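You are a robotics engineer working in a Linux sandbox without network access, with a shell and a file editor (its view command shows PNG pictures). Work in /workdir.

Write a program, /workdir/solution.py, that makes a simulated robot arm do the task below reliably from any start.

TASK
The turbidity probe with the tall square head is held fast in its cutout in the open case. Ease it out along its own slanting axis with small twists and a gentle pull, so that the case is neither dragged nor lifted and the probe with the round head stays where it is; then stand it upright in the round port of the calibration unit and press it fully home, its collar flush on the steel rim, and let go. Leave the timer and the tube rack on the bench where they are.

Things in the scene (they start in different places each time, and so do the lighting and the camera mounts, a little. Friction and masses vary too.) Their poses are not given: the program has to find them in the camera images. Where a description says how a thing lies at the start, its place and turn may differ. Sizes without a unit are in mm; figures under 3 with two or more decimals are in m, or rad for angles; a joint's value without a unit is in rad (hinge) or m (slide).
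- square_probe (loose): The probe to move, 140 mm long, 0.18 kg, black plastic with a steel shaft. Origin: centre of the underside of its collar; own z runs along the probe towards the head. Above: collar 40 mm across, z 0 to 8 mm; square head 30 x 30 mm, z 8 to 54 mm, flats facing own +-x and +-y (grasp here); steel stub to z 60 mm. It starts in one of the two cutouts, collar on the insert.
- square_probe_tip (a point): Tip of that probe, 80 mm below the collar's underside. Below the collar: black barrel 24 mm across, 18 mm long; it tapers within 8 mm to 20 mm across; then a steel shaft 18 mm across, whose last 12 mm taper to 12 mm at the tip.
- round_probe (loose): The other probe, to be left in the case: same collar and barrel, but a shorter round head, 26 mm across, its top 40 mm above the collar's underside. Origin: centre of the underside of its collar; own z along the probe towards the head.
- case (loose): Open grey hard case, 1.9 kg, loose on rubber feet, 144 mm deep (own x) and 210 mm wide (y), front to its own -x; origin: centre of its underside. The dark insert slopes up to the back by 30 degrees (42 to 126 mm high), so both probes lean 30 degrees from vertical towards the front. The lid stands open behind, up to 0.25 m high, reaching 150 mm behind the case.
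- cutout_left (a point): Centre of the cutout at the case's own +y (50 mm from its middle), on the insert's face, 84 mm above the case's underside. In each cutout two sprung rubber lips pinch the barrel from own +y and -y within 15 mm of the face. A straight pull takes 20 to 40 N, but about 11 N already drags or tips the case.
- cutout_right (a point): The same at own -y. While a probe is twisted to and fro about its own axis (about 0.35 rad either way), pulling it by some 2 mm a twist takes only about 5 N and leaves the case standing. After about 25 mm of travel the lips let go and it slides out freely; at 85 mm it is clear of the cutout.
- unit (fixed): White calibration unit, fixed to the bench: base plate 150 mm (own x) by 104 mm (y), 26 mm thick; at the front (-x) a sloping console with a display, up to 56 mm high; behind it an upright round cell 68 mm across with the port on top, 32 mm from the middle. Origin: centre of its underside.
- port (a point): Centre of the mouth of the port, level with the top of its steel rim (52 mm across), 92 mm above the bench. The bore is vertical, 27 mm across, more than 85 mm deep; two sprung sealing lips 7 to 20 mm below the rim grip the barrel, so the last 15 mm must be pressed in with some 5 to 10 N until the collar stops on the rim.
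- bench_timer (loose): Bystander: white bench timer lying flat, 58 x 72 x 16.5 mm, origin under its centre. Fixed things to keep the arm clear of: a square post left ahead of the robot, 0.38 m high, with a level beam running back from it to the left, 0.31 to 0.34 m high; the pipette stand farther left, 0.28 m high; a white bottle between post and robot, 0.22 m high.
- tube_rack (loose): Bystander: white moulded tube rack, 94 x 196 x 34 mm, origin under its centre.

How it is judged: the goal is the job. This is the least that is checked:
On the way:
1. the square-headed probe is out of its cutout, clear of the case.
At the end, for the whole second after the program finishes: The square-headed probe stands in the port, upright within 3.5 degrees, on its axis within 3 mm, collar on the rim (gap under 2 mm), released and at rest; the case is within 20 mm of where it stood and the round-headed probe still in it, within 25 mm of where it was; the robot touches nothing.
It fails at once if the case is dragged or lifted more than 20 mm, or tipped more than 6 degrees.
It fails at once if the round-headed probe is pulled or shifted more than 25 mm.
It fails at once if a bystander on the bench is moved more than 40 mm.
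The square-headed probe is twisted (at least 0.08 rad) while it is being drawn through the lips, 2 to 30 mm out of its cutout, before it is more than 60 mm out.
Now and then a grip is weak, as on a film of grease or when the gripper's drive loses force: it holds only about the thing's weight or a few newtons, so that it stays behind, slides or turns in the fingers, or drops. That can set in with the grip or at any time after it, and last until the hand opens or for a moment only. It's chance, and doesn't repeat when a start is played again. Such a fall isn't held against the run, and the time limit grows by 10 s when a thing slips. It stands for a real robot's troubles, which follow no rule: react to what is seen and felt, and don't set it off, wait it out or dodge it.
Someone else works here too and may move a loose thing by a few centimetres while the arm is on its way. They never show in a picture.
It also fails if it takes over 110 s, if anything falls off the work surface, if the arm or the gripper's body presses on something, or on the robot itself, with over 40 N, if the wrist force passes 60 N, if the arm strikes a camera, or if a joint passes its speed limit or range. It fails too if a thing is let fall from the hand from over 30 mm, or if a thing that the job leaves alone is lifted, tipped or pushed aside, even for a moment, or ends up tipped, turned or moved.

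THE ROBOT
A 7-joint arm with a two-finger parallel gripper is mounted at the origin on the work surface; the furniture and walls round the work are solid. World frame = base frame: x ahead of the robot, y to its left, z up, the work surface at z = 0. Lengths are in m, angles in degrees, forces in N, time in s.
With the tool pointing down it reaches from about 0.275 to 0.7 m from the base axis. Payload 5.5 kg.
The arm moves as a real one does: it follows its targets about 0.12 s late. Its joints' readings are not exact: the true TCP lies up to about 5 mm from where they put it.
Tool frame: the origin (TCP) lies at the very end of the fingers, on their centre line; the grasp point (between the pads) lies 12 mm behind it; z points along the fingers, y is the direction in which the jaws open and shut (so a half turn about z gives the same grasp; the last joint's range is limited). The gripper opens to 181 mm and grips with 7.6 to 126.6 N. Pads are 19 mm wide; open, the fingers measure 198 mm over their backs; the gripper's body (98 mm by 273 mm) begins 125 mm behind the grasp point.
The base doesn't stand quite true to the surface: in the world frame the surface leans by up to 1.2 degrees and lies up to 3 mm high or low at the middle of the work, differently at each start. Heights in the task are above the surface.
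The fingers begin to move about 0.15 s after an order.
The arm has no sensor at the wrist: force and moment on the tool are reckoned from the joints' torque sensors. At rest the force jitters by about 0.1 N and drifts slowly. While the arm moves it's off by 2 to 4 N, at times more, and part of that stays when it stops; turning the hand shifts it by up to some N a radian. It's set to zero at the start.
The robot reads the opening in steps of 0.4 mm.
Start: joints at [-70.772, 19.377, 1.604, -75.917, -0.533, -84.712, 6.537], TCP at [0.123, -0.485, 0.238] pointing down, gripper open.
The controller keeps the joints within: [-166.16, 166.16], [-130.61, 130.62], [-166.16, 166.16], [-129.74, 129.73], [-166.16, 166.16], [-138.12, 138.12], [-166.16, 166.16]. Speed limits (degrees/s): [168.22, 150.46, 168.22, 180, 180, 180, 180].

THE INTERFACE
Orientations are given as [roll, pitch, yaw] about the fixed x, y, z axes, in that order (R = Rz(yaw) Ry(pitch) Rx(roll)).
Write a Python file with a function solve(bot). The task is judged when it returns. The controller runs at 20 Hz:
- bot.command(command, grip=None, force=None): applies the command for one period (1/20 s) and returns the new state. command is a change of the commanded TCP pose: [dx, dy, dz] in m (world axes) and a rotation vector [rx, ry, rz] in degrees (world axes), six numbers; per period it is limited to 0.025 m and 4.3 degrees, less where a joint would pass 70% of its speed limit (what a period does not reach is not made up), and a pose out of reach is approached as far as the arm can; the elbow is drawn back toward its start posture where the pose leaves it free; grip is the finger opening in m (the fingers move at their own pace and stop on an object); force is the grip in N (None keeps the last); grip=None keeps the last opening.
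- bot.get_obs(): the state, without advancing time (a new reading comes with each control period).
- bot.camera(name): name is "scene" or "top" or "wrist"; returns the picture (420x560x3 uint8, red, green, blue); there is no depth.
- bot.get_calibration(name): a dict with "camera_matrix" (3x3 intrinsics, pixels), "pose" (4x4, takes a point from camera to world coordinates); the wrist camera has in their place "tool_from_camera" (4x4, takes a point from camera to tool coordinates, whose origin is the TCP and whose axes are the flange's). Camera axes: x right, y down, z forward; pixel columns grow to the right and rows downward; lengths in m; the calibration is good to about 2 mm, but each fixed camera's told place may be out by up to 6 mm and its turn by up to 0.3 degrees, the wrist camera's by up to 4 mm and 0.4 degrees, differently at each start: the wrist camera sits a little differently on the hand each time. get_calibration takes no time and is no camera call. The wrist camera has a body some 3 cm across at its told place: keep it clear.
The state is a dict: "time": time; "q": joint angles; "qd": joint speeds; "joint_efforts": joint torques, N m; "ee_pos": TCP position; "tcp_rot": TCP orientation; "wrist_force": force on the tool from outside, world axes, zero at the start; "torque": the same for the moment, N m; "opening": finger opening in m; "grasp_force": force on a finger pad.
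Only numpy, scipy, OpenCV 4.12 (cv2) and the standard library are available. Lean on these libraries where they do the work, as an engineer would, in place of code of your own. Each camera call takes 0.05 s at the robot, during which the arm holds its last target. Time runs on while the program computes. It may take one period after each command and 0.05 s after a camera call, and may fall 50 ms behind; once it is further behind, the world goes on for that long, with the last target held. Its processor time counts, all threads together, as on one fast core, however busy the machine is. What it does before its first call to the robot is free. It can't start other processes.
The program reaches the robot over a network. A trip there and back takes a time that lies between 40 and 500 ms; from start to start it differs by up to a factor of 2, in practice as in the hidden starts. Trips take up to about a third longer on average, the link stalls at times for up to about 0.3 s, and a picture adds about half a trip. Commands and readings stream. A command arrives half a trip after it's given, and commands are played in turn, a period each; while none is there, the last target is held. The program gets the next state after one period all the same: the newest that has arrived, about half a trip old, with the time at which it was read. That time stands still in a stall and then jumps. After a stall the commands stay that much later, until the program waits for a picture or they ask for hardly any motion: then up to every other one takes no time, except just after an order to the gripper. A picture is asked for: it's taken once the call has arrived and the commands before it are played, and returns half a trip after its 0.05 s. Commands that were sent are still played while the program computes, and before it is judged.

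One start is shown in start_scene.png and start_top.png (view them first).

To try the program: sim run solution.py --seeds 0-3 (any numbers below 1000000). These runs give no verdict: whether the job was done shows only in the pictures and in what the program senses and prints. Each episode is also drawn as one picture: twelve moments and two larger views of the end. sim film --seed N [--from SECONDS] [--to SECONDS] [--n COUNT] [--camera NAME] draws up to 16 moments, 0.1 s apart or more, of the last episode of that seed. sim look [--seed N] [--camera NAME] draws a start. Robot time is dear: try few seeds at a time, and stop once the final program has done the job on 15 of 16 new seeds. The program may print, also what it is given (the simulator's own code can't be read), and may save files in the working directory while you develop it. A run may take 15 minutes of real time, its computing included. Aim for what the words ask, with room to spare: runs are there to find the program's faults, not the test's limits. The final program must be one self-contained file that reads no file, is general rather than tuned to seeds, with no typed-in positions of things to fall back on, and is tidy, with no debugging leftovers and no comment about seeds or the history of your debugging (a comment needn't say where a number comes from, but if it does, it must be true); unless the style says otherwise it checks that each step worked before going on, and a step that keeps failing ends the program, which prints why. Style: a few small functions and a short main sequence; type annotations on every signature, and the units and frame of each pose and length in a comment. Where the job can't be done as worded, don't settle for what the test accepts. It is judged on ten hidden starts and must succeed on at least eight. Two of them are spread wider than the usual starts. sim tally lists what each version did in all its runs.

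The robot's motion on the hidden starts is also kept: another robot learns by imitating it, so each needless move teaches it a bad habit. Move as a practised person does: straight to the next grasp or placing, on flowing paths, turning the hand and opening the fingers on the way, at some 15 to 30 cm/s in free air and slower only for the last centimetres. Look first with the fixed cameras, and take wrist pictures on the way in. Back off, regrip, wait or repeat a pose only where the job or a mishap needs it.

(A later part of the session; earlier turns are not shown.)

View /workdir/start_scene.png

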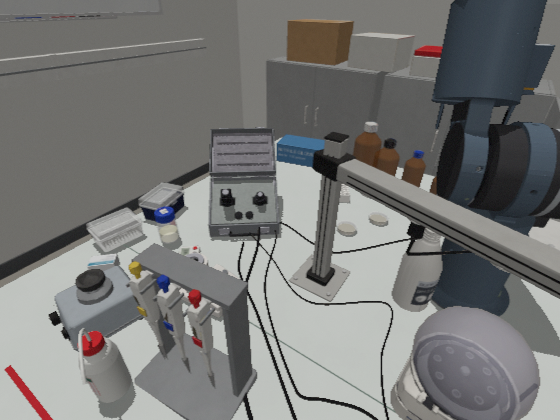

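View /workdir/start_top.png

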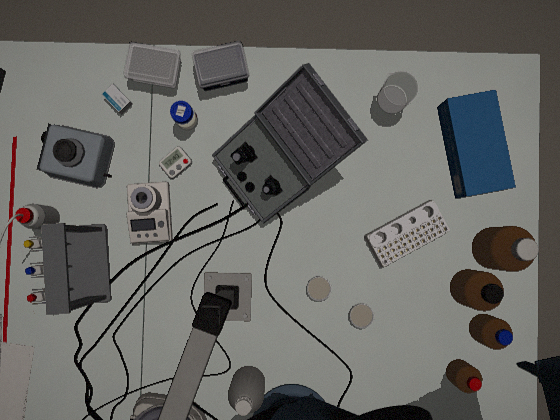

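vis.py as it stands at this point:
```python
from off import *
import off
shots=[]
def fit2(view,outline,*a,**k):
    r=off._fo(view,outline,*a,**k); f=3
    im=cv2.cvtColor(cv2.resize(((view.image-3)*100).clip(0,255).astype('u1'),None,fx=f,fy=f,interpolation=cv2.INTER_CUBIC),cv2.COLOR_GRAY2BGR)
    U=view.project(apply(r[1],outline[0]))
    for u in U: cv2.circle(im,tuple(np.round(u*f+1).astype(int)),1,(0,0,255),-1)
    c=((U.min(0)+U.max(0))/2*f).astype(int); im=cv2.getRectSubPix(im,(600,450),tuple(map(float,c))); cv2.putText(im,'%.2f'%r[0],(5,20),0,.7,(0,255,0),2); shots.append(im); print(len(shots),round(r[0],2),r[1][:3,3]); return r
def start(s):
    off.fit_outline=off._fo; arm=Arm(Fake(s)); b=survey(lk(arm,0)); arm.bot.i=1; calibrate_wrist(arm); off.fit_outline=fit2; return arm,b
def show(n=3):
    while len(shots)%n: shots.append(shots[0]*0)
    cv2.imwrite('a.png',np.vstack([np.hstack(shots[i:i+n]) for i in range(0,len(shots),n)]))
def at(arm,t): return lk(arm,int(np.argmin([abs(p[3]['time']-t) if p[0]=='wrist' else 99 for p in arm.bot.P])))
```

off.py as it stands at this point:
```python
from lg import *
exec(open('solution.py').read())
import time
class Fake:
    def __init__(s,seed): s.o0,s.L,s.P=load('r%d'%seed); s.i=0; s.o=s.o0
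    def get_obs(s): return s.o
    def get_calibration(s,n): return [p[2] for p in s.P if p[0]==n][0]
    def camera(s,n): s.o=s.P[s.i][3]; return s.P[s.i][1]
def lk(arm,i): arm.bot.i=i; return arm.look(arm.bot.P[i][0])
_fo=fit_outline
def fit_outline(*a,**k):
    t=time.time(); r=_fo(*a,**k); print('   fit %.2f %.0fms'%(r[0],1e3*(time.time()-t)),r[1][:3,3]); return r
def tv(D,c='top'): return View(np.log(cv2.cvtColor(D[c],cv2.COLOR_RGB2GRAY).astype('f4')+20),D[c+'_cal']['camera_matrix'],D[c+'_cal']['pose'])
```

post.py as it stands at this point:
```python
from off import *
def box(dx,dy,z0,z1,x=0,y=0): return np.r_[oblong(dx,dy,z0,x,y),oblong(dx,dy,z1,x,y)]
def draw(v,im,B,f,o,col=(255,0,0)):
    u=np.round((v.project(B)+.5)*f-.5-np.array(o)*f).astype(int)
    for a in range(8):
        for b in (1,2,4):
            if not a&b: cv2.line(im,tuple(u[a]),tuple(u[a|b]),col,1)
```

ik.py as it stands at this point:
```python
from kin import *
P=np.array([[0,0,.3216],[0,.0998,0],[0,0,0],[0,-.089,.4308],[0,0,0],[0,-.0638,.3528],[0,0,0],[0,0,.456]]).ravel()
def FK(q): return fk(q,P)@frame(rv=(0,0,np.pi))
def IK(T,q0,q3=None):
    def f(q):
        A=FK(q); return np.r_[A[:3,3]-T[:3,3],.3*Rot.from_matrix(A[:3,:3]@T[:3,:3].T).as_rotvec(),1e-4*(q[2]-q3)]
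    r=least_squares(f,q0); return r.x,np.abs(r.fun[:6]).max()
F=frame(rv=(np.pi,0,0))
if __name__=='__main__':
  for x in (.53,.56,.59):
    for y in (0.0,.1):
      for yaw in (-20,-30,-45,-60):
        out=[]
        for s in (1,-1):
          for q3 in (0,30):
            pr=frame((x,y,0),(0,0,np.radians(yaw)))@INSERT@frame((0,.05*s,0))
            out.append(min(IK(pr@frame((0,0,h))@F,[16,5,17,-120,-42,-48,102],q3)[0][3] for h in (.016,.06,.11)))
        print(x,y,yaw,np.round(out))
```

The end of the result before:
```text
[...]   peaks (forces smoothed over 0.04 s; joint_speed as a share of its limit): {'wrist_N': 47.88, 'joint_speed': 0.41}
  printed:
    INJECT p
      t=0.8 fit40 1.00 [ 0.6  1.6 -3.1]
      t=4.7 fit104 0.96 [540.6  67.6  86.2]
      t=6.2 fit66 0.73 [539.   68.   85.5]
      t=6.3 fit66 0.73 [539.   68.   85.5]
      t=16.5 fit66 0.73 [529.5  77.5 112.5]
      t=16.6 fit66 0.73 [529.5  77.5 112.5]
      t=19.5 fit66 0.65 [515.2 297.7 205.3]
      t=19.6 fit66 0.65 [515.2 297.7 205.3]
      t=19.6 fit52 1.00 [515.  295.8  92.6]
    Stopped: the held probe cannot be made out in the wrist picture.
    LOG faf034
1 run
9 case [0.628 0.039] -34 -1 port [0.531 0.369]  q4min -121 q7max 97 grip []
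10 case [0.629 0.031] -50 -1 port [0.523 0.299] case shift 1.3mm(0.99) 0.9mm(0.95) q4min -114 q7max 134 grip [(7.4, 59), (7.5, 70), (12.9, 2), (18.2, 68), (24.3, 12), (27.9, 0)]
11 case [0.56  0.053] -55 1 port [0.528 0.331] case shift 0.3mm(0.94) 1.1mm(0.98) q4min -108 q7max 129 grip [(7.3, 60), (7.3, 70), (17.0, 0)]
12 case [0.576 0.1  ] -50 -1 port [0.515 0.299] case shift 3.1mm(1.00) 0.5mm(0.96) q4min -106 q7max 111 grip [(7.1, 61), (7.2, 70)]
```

```bash
cd /workdir; sim film --seed 9 --from 5.3 --to 5.84 --n 2; ls -t pics | head -3; python3 - <<'E'
from vis import *
print(load('r9')[1][-1][2])
for s,ts in ((12,(6.2,16.5,19.5)),(10,(15.3,17.2)),(11,(18.8,))):
    arm,b=start(s); off.fit_outline=off._fo; b.cutout,_=find_cutout(lk(arm,2),b.cutout,b.side); off.fit_outline=fit2; H=np.linalg.inv(plan_grasp(b)); print('lean',H[0,2])
    for t in ts:
        v=at(arm,t); n=len(shots)
        if t in (15.3,18.8): p=find_probe(v,b.cutout@frame((0,0,.018)),.003,.42,-.02)
        else: p=find_probe(v,arm.pose@H,.009)
        del shots[n:-1]
show()
E
```

View /workdir/a.png

```text
picture: /workdir/pics/part_0_9.png
part_0_9.png
film_41_12.png
film_40_11.png
{'time': 5.55, 'q': array([  13.1361,   15.9926,   12.8724, -119.871 ,  -49.5395,  -39.6653,   97.0765]), 'qd': array([  4.9328,  14.1095, -14.1601,   0.0078, -12.8744,  13.9918,   8.6714]), 'joint_efforts': array([ 14.3023, -10.7936, -22.9605,   5.1777,  -9.4802,   4.5944,   1.0445]), 'ee_pos': array([0.5834, 0.01  , 0.1149]), 'tcp_rot': array([179.5031, -29.8243, -34.0472]), 'wrist_force': array([-1.1073,  0.9899, -0.6988]), 'torque': array([0.4279, 0.6648, 0.0758]), 'grasp_force': 0.0, 'opening': 0.06603}
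lean -0.24255632478857203
1 0.72 [0.539  0.0679 0.0854]
2 0.72 [0.539  0.0679 0.0854]
2 0.71 [0.5299 0.077  0.1115]
3 0.71 [0.5299 0.077  0.1115]
3 0.45 [0.5151 0.2973 0.2047]
4 0.45 [0.5151 0.2973 0.2047]
lean 0.0
4 0.41 [0.5887 0.0072 0.086 ]
5 0.76 [0.5778 0.0153 0.1002]
5 0.73 [0.5753 0.0157 0.0985]
6 0.73 [0.5753 0.0157 0.0985]
lean 0.0
6 0.45 [0.5962 0.1026 0.1145]
7 0.5 [0.6057 0.0958 0.0839]
```

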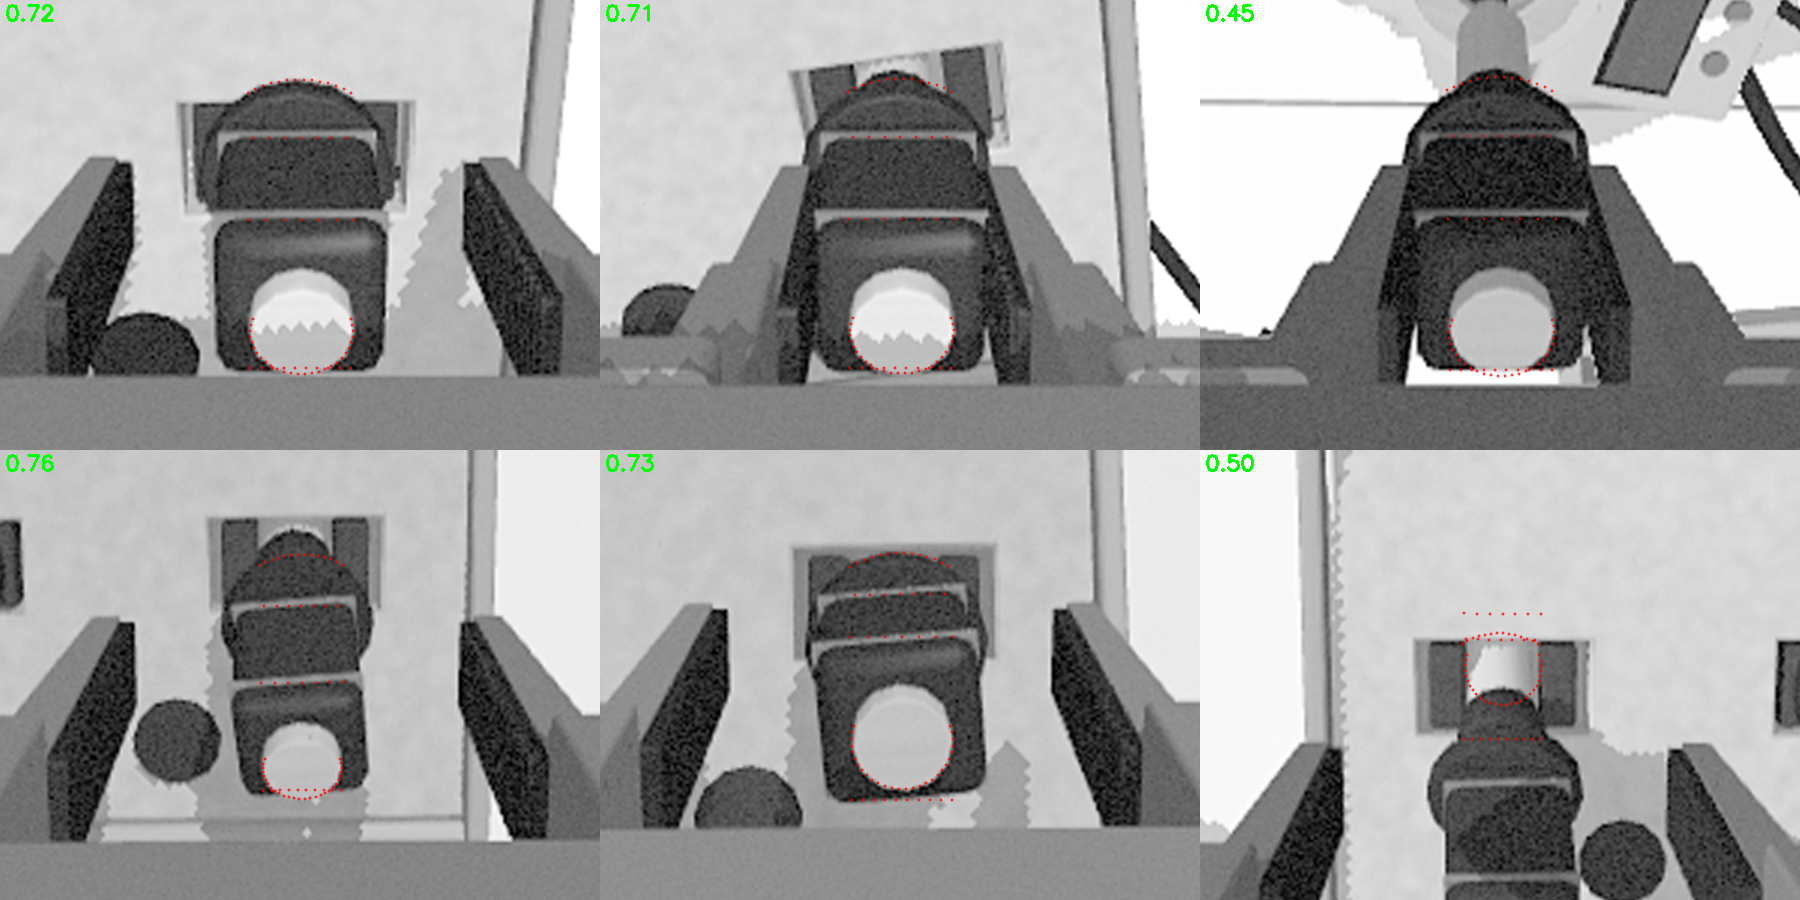

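View /workdir/pics/part_0_9.png

```bash
cd /workdir; ls pics | grep -E '_(9|12)\.png'; python3 - <<'E'
from off import *
o0,L,P=load('r12'); i=P[7][4]; 
F=np.array([l[2]['wrist_force'] for l in L]); j=np.argsort(-np.linalg.norm(F,axis=1))[:6]; print([(L[k][2]['time'],F[k].round(),L[k][2]['ee_pos']) for k in sorted(j)])
E
```

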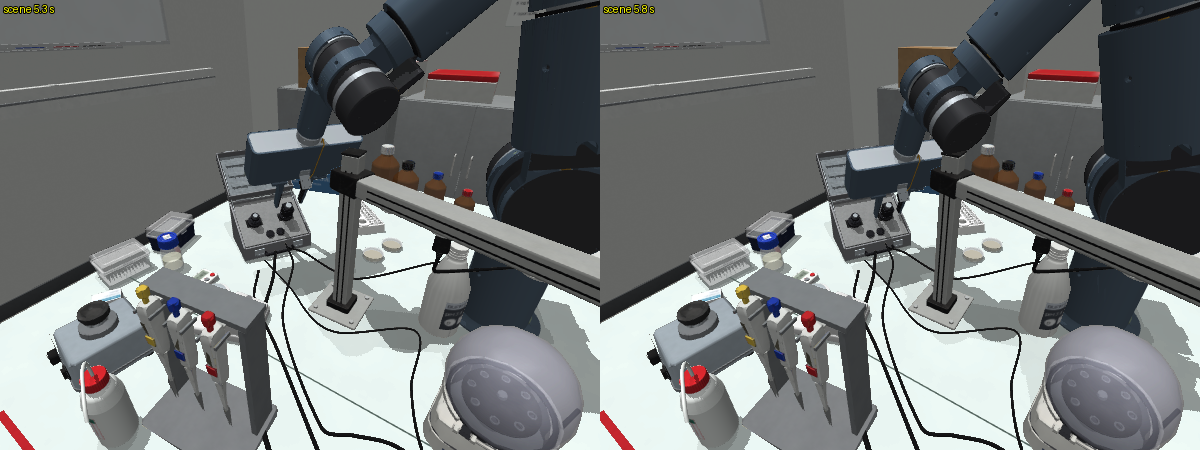

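```text
film_38_9.png
film_41_12.png
part_0_9.png
[(7.5333, array([-29.,   3.,  39.]), array([0.5339, 0.0779, 0.0978])), (7.5833, array([-32.,   8.,  42.]), array([0.534 , 0.078 , 0.0977])), (7.6333, array([-25.,   3.,  22.]), array([0.534 , 0.078 , 0.0979])), (10.2333, array([  3.,   0., -19.]), array([0.5298, 0.0746, 0.1071])), (12.6333, array([  1.,   1., -18.]), array([0.5273, 0.077 , 0.1126])), (13.275, array([-16.,  -2.,  16.]), array([0.5254, 0.0802, 0.1105]))]
```

```bash
cd /workdir; cat > wr.py <<'E'
from post import *
from ik import P as KP, AX
def frames(q):
    T=np.eye(4); out=[]
    for a,o,qq in zip(AX,KP.reshape(-1,3),np.radians(q)): T=T@frame(o,np.array(a)*qq); out.append(T)
    return out
def house(q):
    F=frames(q); W=F[4].copy(); W[:3,3]=F[5][:3,3]; return W
E
python3 - <<'E'
from wr import *
ims=[]
for key,j in (('e0',5),('e1',5),('r12',-1),('r11',-1),('r12',-2),('r11',-2)):
    D=load(key); n,im,c,st=(D[4] if key[0]=='e' else D[2])[j][:4]; v=View(None,c['camera_matrix'],c['pose']); W=house(st['q'])
    u=v.project(W[:3,3]); o=np.clip(u-(90,80),0,(380,260)).astype(int); f=4
    im=cv2.resize(im[o[1]:o[1]+160,o[0]:o[0]+180],None,fx=f,fy=f,interpolation=cv2.INTER_CUBIC); im=(255*(im/255.)**.6).astype('u1')
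    for y,col in ((-.05,(0,255,0)),(0,(0,0,255)),(.1,(255,255,0)),(.14,(255,0,0))):
        a=np.linspace(0,6.28,40); U=v.project(apply(W,np.c_[.055*np.cos(a),0*a+y,.055*np.sin(a)])); cv2.polylines(im,[np.round((U+.5-o)*f).astype('i4')],True,col)
    ims.append(im)
cv2.imwrite('a.png',np.vstack([np.hstack(ims[:3]),np.hstack(ims[3:])])[...,::-1])
E
```

View /workdir/a.png

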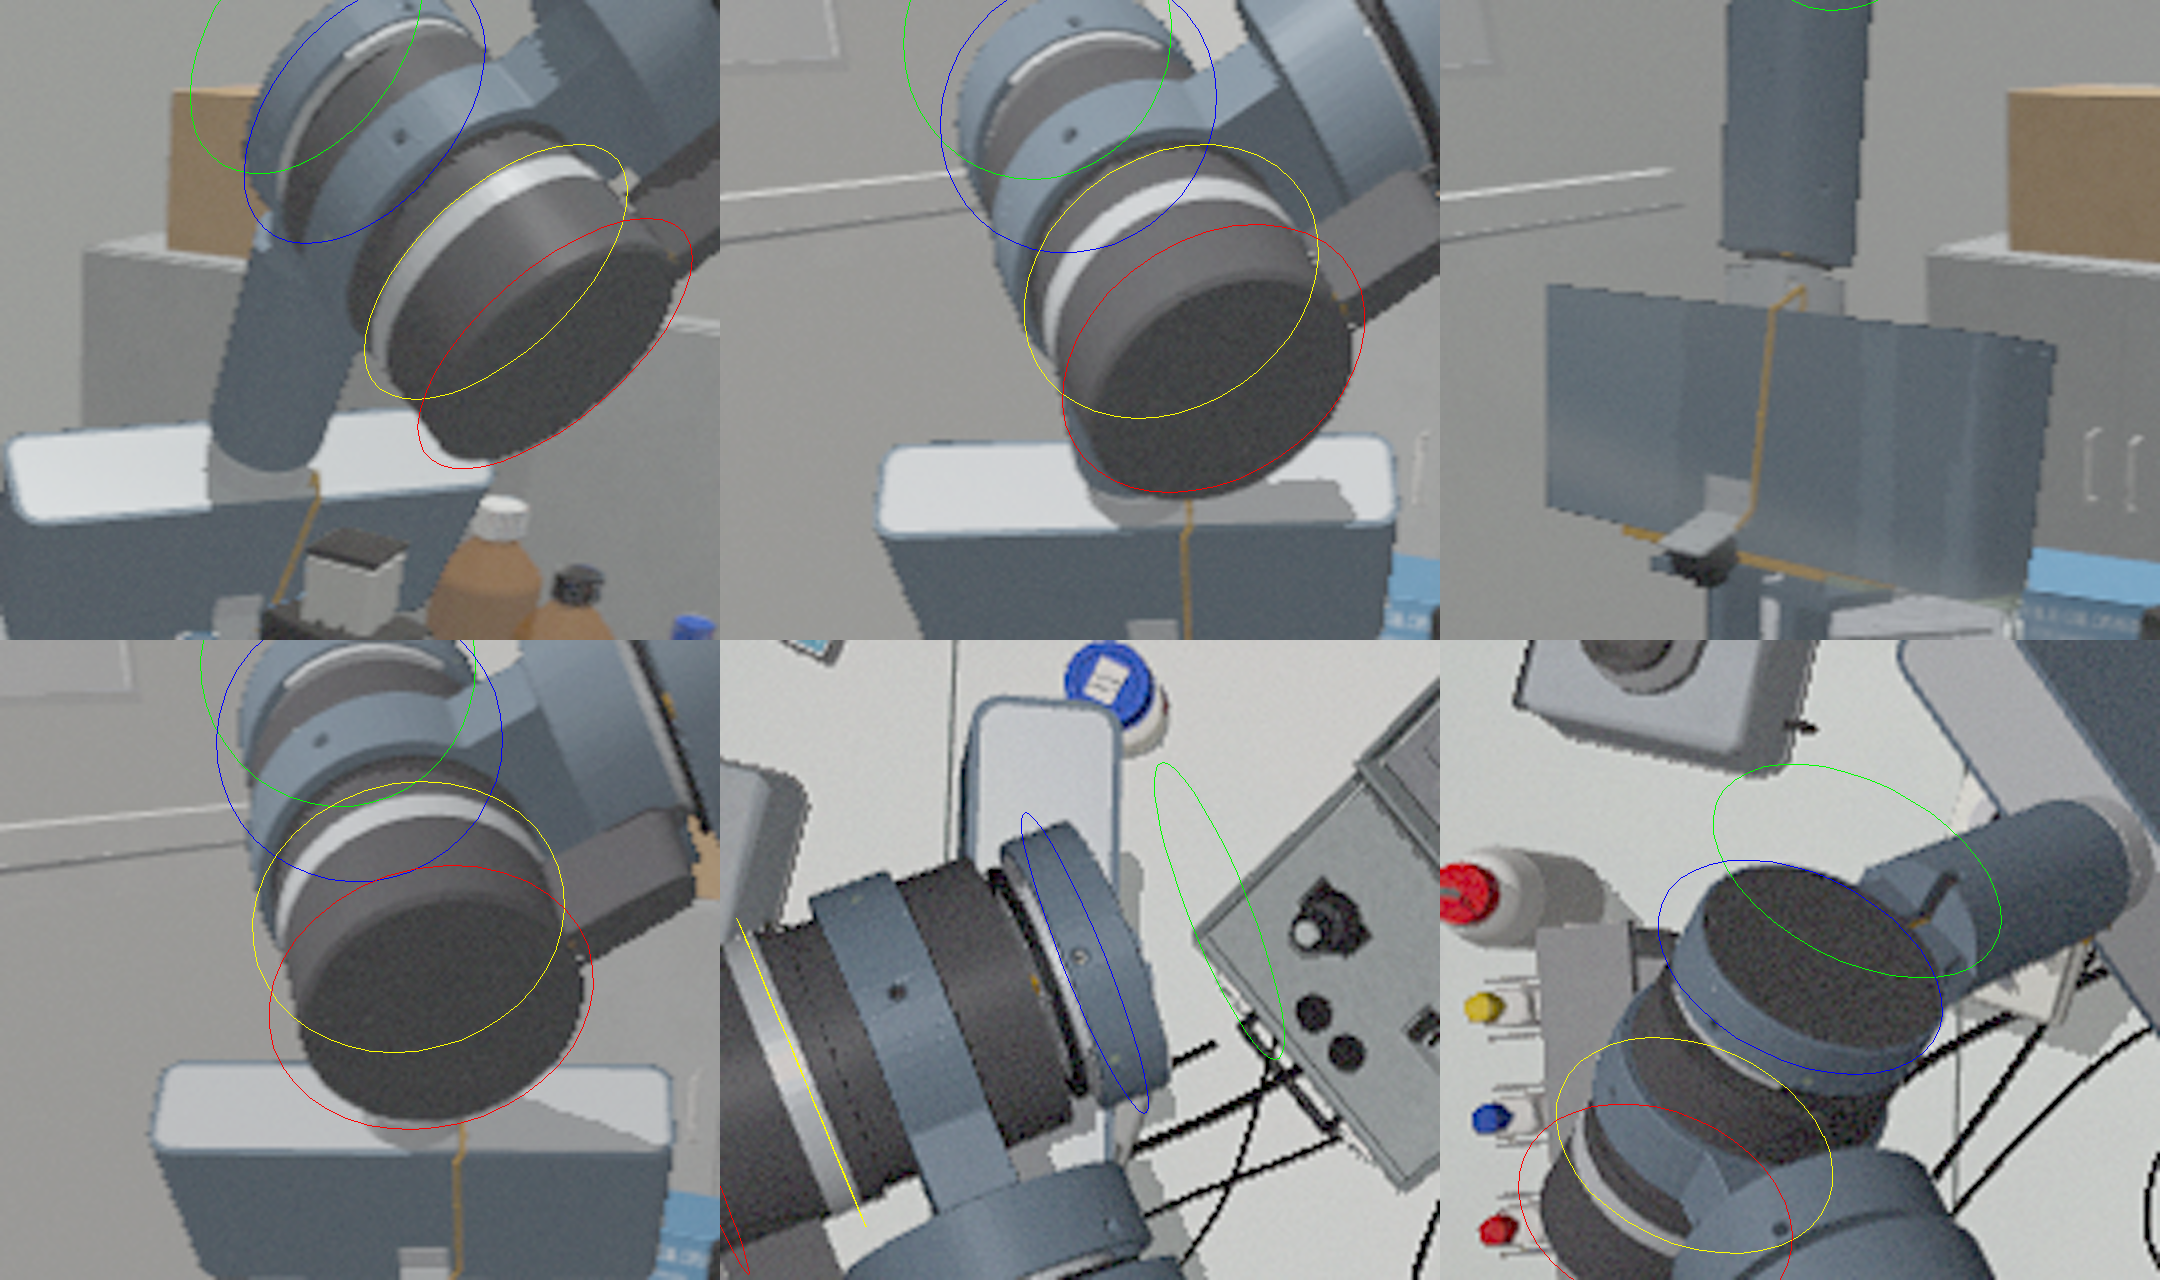

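```bash
cd /workdir; cat >> wr.py <<'E'
PT=apply(frame((.315,.168,0))@BEAM,np.vstack([grid(span(.02,.01),span(.02,.01),(.36,.38)),grid(np.arange(.03,-.2,-.02),span(.027,.027),[.35])]))
def cl(q):
    p=within(house(q),PT); d=np.c_[np.hypot(p[:,0],p[:,2])-.05,np.abs(p[:,1]-.0675)-.0775]
    b=np.abs(p-(0,.12,-.075))-(.02,.02,.03)
    sd=lambda d:(np.linalg.norm(d.clip(0),axis=1)+d.max(1).clip(None,0)).min()
    return sd(d),sd(b)
E
python3 - <<'E'
from wr import *
from ik import IK
for s in range(13):
    L=load('r%d'%s)[1]; C=np.array([cl(l[2]['q']) for l in L[50::2]]); i=C.min(1).argmin(); print(s,C.min(0),L[50+2*i][2]['time'],L[50+2*i][2]['q'].round(), 'q3 range',[round(l[2]['q'][2]) for l in L[70:260:25]])
for x,y,yaw,side in [(.628,.039,-34,-1),(.6,.038,-46,-1),(.58,.097,-34,-1),(.576,.1,-50,-1),(.564,.027,-39,-1),(.594,.1,-30,1),(.56,.05,-35,1)]:
    print(x,y,yaw,side)
    for lean in (0,5,10):
        T=frame((x,y,0),(0,0,np.radians(yaw)))@INSERT@frame((0,.05*side,.028),(0,np.radians(lean),0))@frame((0,0,-.012))@FLIP
        print('   ',lean,[round(1e3*min(cl(IK(T,[16,15,10,-120,-42,-48,102],q3)[0]))) for q3 in (-25,-10,5,20,35)])
E
```

```text
0 [0.1058 0.1163] 6.9917 [ 25.  34.   8. -93. -41. -58. 109.] q3 range [23, 10, 3, -1, -3, -7, -10, -10]
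1 [0.0634 0.0935] 6.6333 [  25.   26.   13. -107.  -48.  -46.  100.] q3 range [31, 13, 2, -4, -10, -13, -15, -16]
2 [0.0867 0.104 ] 6.6917 [ 25.  31.  10. -99. -43. -57. 112.] q3 range [22, 10, 0, -4, -8, -10, -10, -10]
3 [0.0198 0.1051] 5.8917 [  17.   13.   10. -127.  -50.  -37.  106.] q3 range [24, 5, 0, -5, -9, -11, -14, -16]
4 [0.1399 0.1314] 6.85 [ 25.  37.  11. -86. -41. -62. 106.] q3 range [25, 11, 1, -4, -6, -8, -8, -8]
5 [0.1242 0.1248] 6.4167 [ 27.  34.  11. -92. -43. -58. 107.] q3 range [26, 11, 1, -4, -8, -9, -10, -10]
6 [0.0089 0.0821] 6.15 [  17.   19.   13. -118.  -48.  -45.  109.] q3 range [25, 9, 3, -2, -5, -8, -10, -11]
7 [0.077  0.1189] 7.85 [  27.   23.   -1. -104.  -25.  -46.  108.] q3 range [22, 10, 3, -1, -2, -7, -8, -7]
8 [0.0433 0.1062] 6.2333 [  18.   17.   13. -116.  -38.  -44.   91.] q3 range [25, 10, 3, -2, -5, -9, -10, -11]
9 [0.0162 0.0894] 5.55 [  13.   16.   13. -120.  -50.  -40.   97.] q3 range [21]
10 [0.0029 0.0295] 18.4333 [  59.   40.  -23. -112.  -52.  -45.  134.] q3 range [22, 8, 0, -4, -7, -9, -11, -12]
11 [0.1044 0.1146] 6.5417 [ 26.  32.  12. -98. -44. -60. 116.] q3 range [24, 12, 1, -3, -6, -7, -8, -9]
12 [0.0861 0.1315] 7.7833 [  27.   21.   -1. -106.  -21.  -47.  106.] q3 range [21, 9, 4, 0, -2, -2, -2, -3]
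0.628 0.039 -34 -1
    0 [5, -1, -1, 1, 2]
    5 [48, 31, 26, 25, 24]
    10 [95, 77, 67, 62, 59]
0.6 0.038 -46 -1
    0 [24, 12, 8, 6, 7]
    5 [53, 40, 32, 29, 28]
    10 [84, 69, 60, 55, 52]
0.58 0.097 -34 -1
    0 [27, 24, 24, 24, 25]
    5 [51, 41, 36, 34, 34]
    10 [80, 70, 61, 56, 53]
0.576 0.1 -50 -1
    0 [75, 66, 59, 55, 51]
    5 [87, 77, 69, 64, 59]
    10 [101, 93, 86, 79, 73]
0.564 0.027 -39 -1
    0 [15, 18, 19, 20, 22]
    5 [27, 25, 26, 27, 29]
    10 [59, 52, 50, 49, 49]
0.594 0.1 -30 1
    0 [96, 79, 65, 55, 46]
    5 [118, 106, 93, 80, 70]
    10 [144, 132, 121, 110, 99]
0.56 0.05 -35 1
    0 [60, 45, 36, 30, 26]
    5 [85, 73, 60, 50, 44]
    10 [112, 99, 89, 80, 72]
```

```bash
cd /workdir; python3 - <<'E'
from off import *
import off; off.fit_outline=off._fo
f=Fake(12); arm=Arm(f); b=survey(lk(arm,0)); f.i=1; calibrate_wrist(arm); C,_=find_cutout(lk(arm,2),b.cutout,b.side); L=f.L; T=ps(f.o0); z=f.P[4][3]['wrist_force']
for k,(c,g,o) in enumerate(L):
    p=T[:3,3]+c[:3]; T=frame(turn=np.radians(c[3:]))@T; T[:3,3]=p
    if 7.0<o['time']<9: print('%.2f'%o['time'],(within(C,p)*1e3).round(1),(within(C,o['ee_pos'])*1e3).round(1),((o['wrist_force']-z)@C[:3,:3]).round(),o['qd'].round())
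E
```

```text
7.03 [-4.4 -0.9 16.4] [-4.1 -2.3 16.7] [1. 1. 0.] [ 5.  2. -6.  3.  3.  0. -2.]
7.08 [-4.4 -0.9 16.4] [-4.1 -2.  16.6] [1. 1. 0.] [ 4.  2. -6.  2.  3.  1. -2.]
7.13 [-4.4 -0.9 16.4] [-4.1 -1.6 16.6] [2. 2. 3.] [ 5.  2. -6.  2.  3.  1. -2.]
7.17 [-4.4 -0.9 16.4] [-4.1 -1.3 16.6] [1. 2. 1.] [ 4.  2. -6.  2.  3.  0. -2.]
7.23 [-4.3 -0.8 16.6] [-4.1 -1.3 16.6] [ 1.  2. -0.] [ 4.  1. -6.  2.  2.  0. -2.]
7.28 [-4.3 -0.6 16.9] [-4.1 -1.3 16.6] [ 1.  2. -0.] [ 4.  1. -5.  2.  2.  0. -2.]
7.33 [-4.2 -0.4 17.2] [-4.1 -1.2 16.6] [ 0.  2. -1.] [ 4.  1. -5.  2.  2.  0. -2.]
7.38 [-4.2 -0.2 17.5] [-4.1 -1.2 16.6] [ 0.  2. -1.] [ 4.  1. -5.  2.  2.  0. -2.]
7.43 [-4.1  0.  17.5] [-4.2 -0.8 16.6] [ 3. -2.  1.] [ 6.  0. -8. -0.  4.  7. 10.]
7.47 [-4.   1.7 17.7] [-4.3  0.8 16.6] [ -2. -14.   1.] [  9.  -0. -14.  -2.   7.  13.  38.]
7.53 [-4.1  2.3 17.8] [-4.6  1.6 16.1] [  2. -20.  44.] [ 15.  -4. -22. -11.   7.  22.  52.]
7.58 [-4.1  2.2 18.1] [-4.7  1.7 16. ] [ -1. -19.  49.] [ 18.  -8. -26. -17.   7.  29.  64.]
7.63 [-4.1  1.9 18.4] [-4.6  1.8 16.2] [ -5. -16.  28.] [ 20.  -9. -28. -20.   5.  33.  70.]
7.68 [-4.2  1.6 18.7] [-4.2  1.6 16.5] [-8. -8.  3.] [ 18.  -8. -25. -17.   3.  27.  53.]
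7.73 [-4.2  1.3 19. ] [-3.2  1.1 16.8] [ -9.  -4. -11.] [ 11.  -3. -15.  -6.   2.   9.  17.]
7.78 [-4.2  1.  19. ] [-2.3  0.4 17. ] [ -4.  -2. -12.] [ -0.   0.  -0.   2.   1.  -2. -16.]
7.83 [-4.2  0.8 19. ] [-2.2 -0.4 17.5] [ -8.  -1. -12.] [ -6.   4.   9.  12.   1. -21. -52.]
7.88 [-4.3  0.5 19. ] [-2.1 -0.6 18.4] [ -5.   1. -14.] [-11.   7.  17.  20.  -0. -28. -62.]
7.92 [-4.4  0.3 19. ] [-2.4  0.2 19.2] [ -3.  -1. -11.] [-12.  10.  20.  22.  -0. -31. -67.]
7.98 [-4.5 -0.1 19. ] [-3.4  1.1 19.8] [ 6. -4. -6.] [-11.  11.  19.  22.  -3. -32. -69.]
8.03 [-4.2 -0.5 19. ] [-3.9  0.9 19.8] [ 2. -4. -3.] [-10.  12.  18.  21.  -5. -31. -69.]
8.08 [-3.9 -3.4 18.8] [-4.3  0.8 19.7] [ 0. -4.  0.] [ -8.  13.  17.  20.  -7. -30. -68.]
8.13 [-3.7 -4.5 18.7] [-4.6  0.5 19.5] [ 1. -3. -1.] [ -6.  13.  16.  19.  -9. -30. -67.]
8.18 [-3.6 -4.8 18.6] [-4.8  0.2 19.4] [ 1. -2. -3.] [ -4.  13.  15.  18. -10. -29. -66.]
8.23 [-3.6 -4.8 18.9] [-5.  -0.  19.3] [-1. -2. -2.] [ -3.  13.  15.  17. -11. -28. -64.]
8.28 [-3.5 -4.7 19.2] [-5.5 -0.  19.2] [ 3. -3.  4.] [ -1.  10.  11.  12.  -8. -19. -48.]
8.31 [-3.4 -4.6 19.4] [-5.8  0.1 19. ] [ 9. -3. 11.] [ -0.   8.   7.   8.  -7. -13. -34.]
8.37 [-3.4 -4.4 19.7] [-6.1 -0.  18.3] [11.  0. 11.] [ 1.  1. -2. -1.  0.  1. -0.]
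8.43 [-3.3 -4.2 20. ] [-5.7  0.3 17.9] [ 3. -7.  8.] [  5.  -4. -14.  -6.  10.  16.  38.]
8.48 [-3.3 -4.  20.3] [-5.7  0.3 17.4] [ 0. -3.  5.] [  8.  -8. -22. -12.  14.  26.  48.]
8.53 [-3.  -4.  20.6] [-5.3 -0.  17.2] [-3. -0. -0.] [ 10. -10. -25. -15.  15.  28.  55.]
8.58 [-2.7 -3.9 20.8] [-4.4 -0.7 17.4] [-6.  0. -9.] [ 12. -12. -25. -16.  13.  29.  60.]
8.62 [-2.5 -3.8 20.8] [-3.8 -0.8 17.7] [-6. -1. -8.] [ 13. -12. -25. -17.  12.  30.  63.]
8.68 [-2.2 -1.6 21.1] [-3.1 -0.6 18.4] [ -5.   0. -10.] [ 15. -11. -25. -18.  10.  30.  66.]
8.72 [-2.1 -0.8 21.2] [-2.8 -0.4 18.8] [-4.  1. -8.] [ 16. -11. -25. -18.   9.  31.  67.]
8.78 [-2.1 -0.6 21.4] [-2.4  0.  19.4] [-5.  1. -8.] [ 18. -10. -26. -19.   8.  32.  70.]
8.83 [-2.2 -0.7 21.7] [-2.3  0.3 19.8] [-7.  1. -7.] [ 20.  -9. -26. -20.   6.  32.  72.]
8.88 [-2.3 -0.9 21.9] [-2.1  0.2 20.2] [-10.   2.  -9.] [ 18.  -7. -23. -15.   4.  24.  54.]
8.93 [-2.4 -1.1 22. ] [-1.3 -0.5 20.7] [-10.   4. -13.] [ 10.  -3. -13.  -5.   2.   8.  18.]
8.98 [-2.4 -1.3 22. ] [-0.6 -1.1 20.9] [ -5.   4. -11.] [ -1.   0.   1.   2.   0.  -3. -14.]
```

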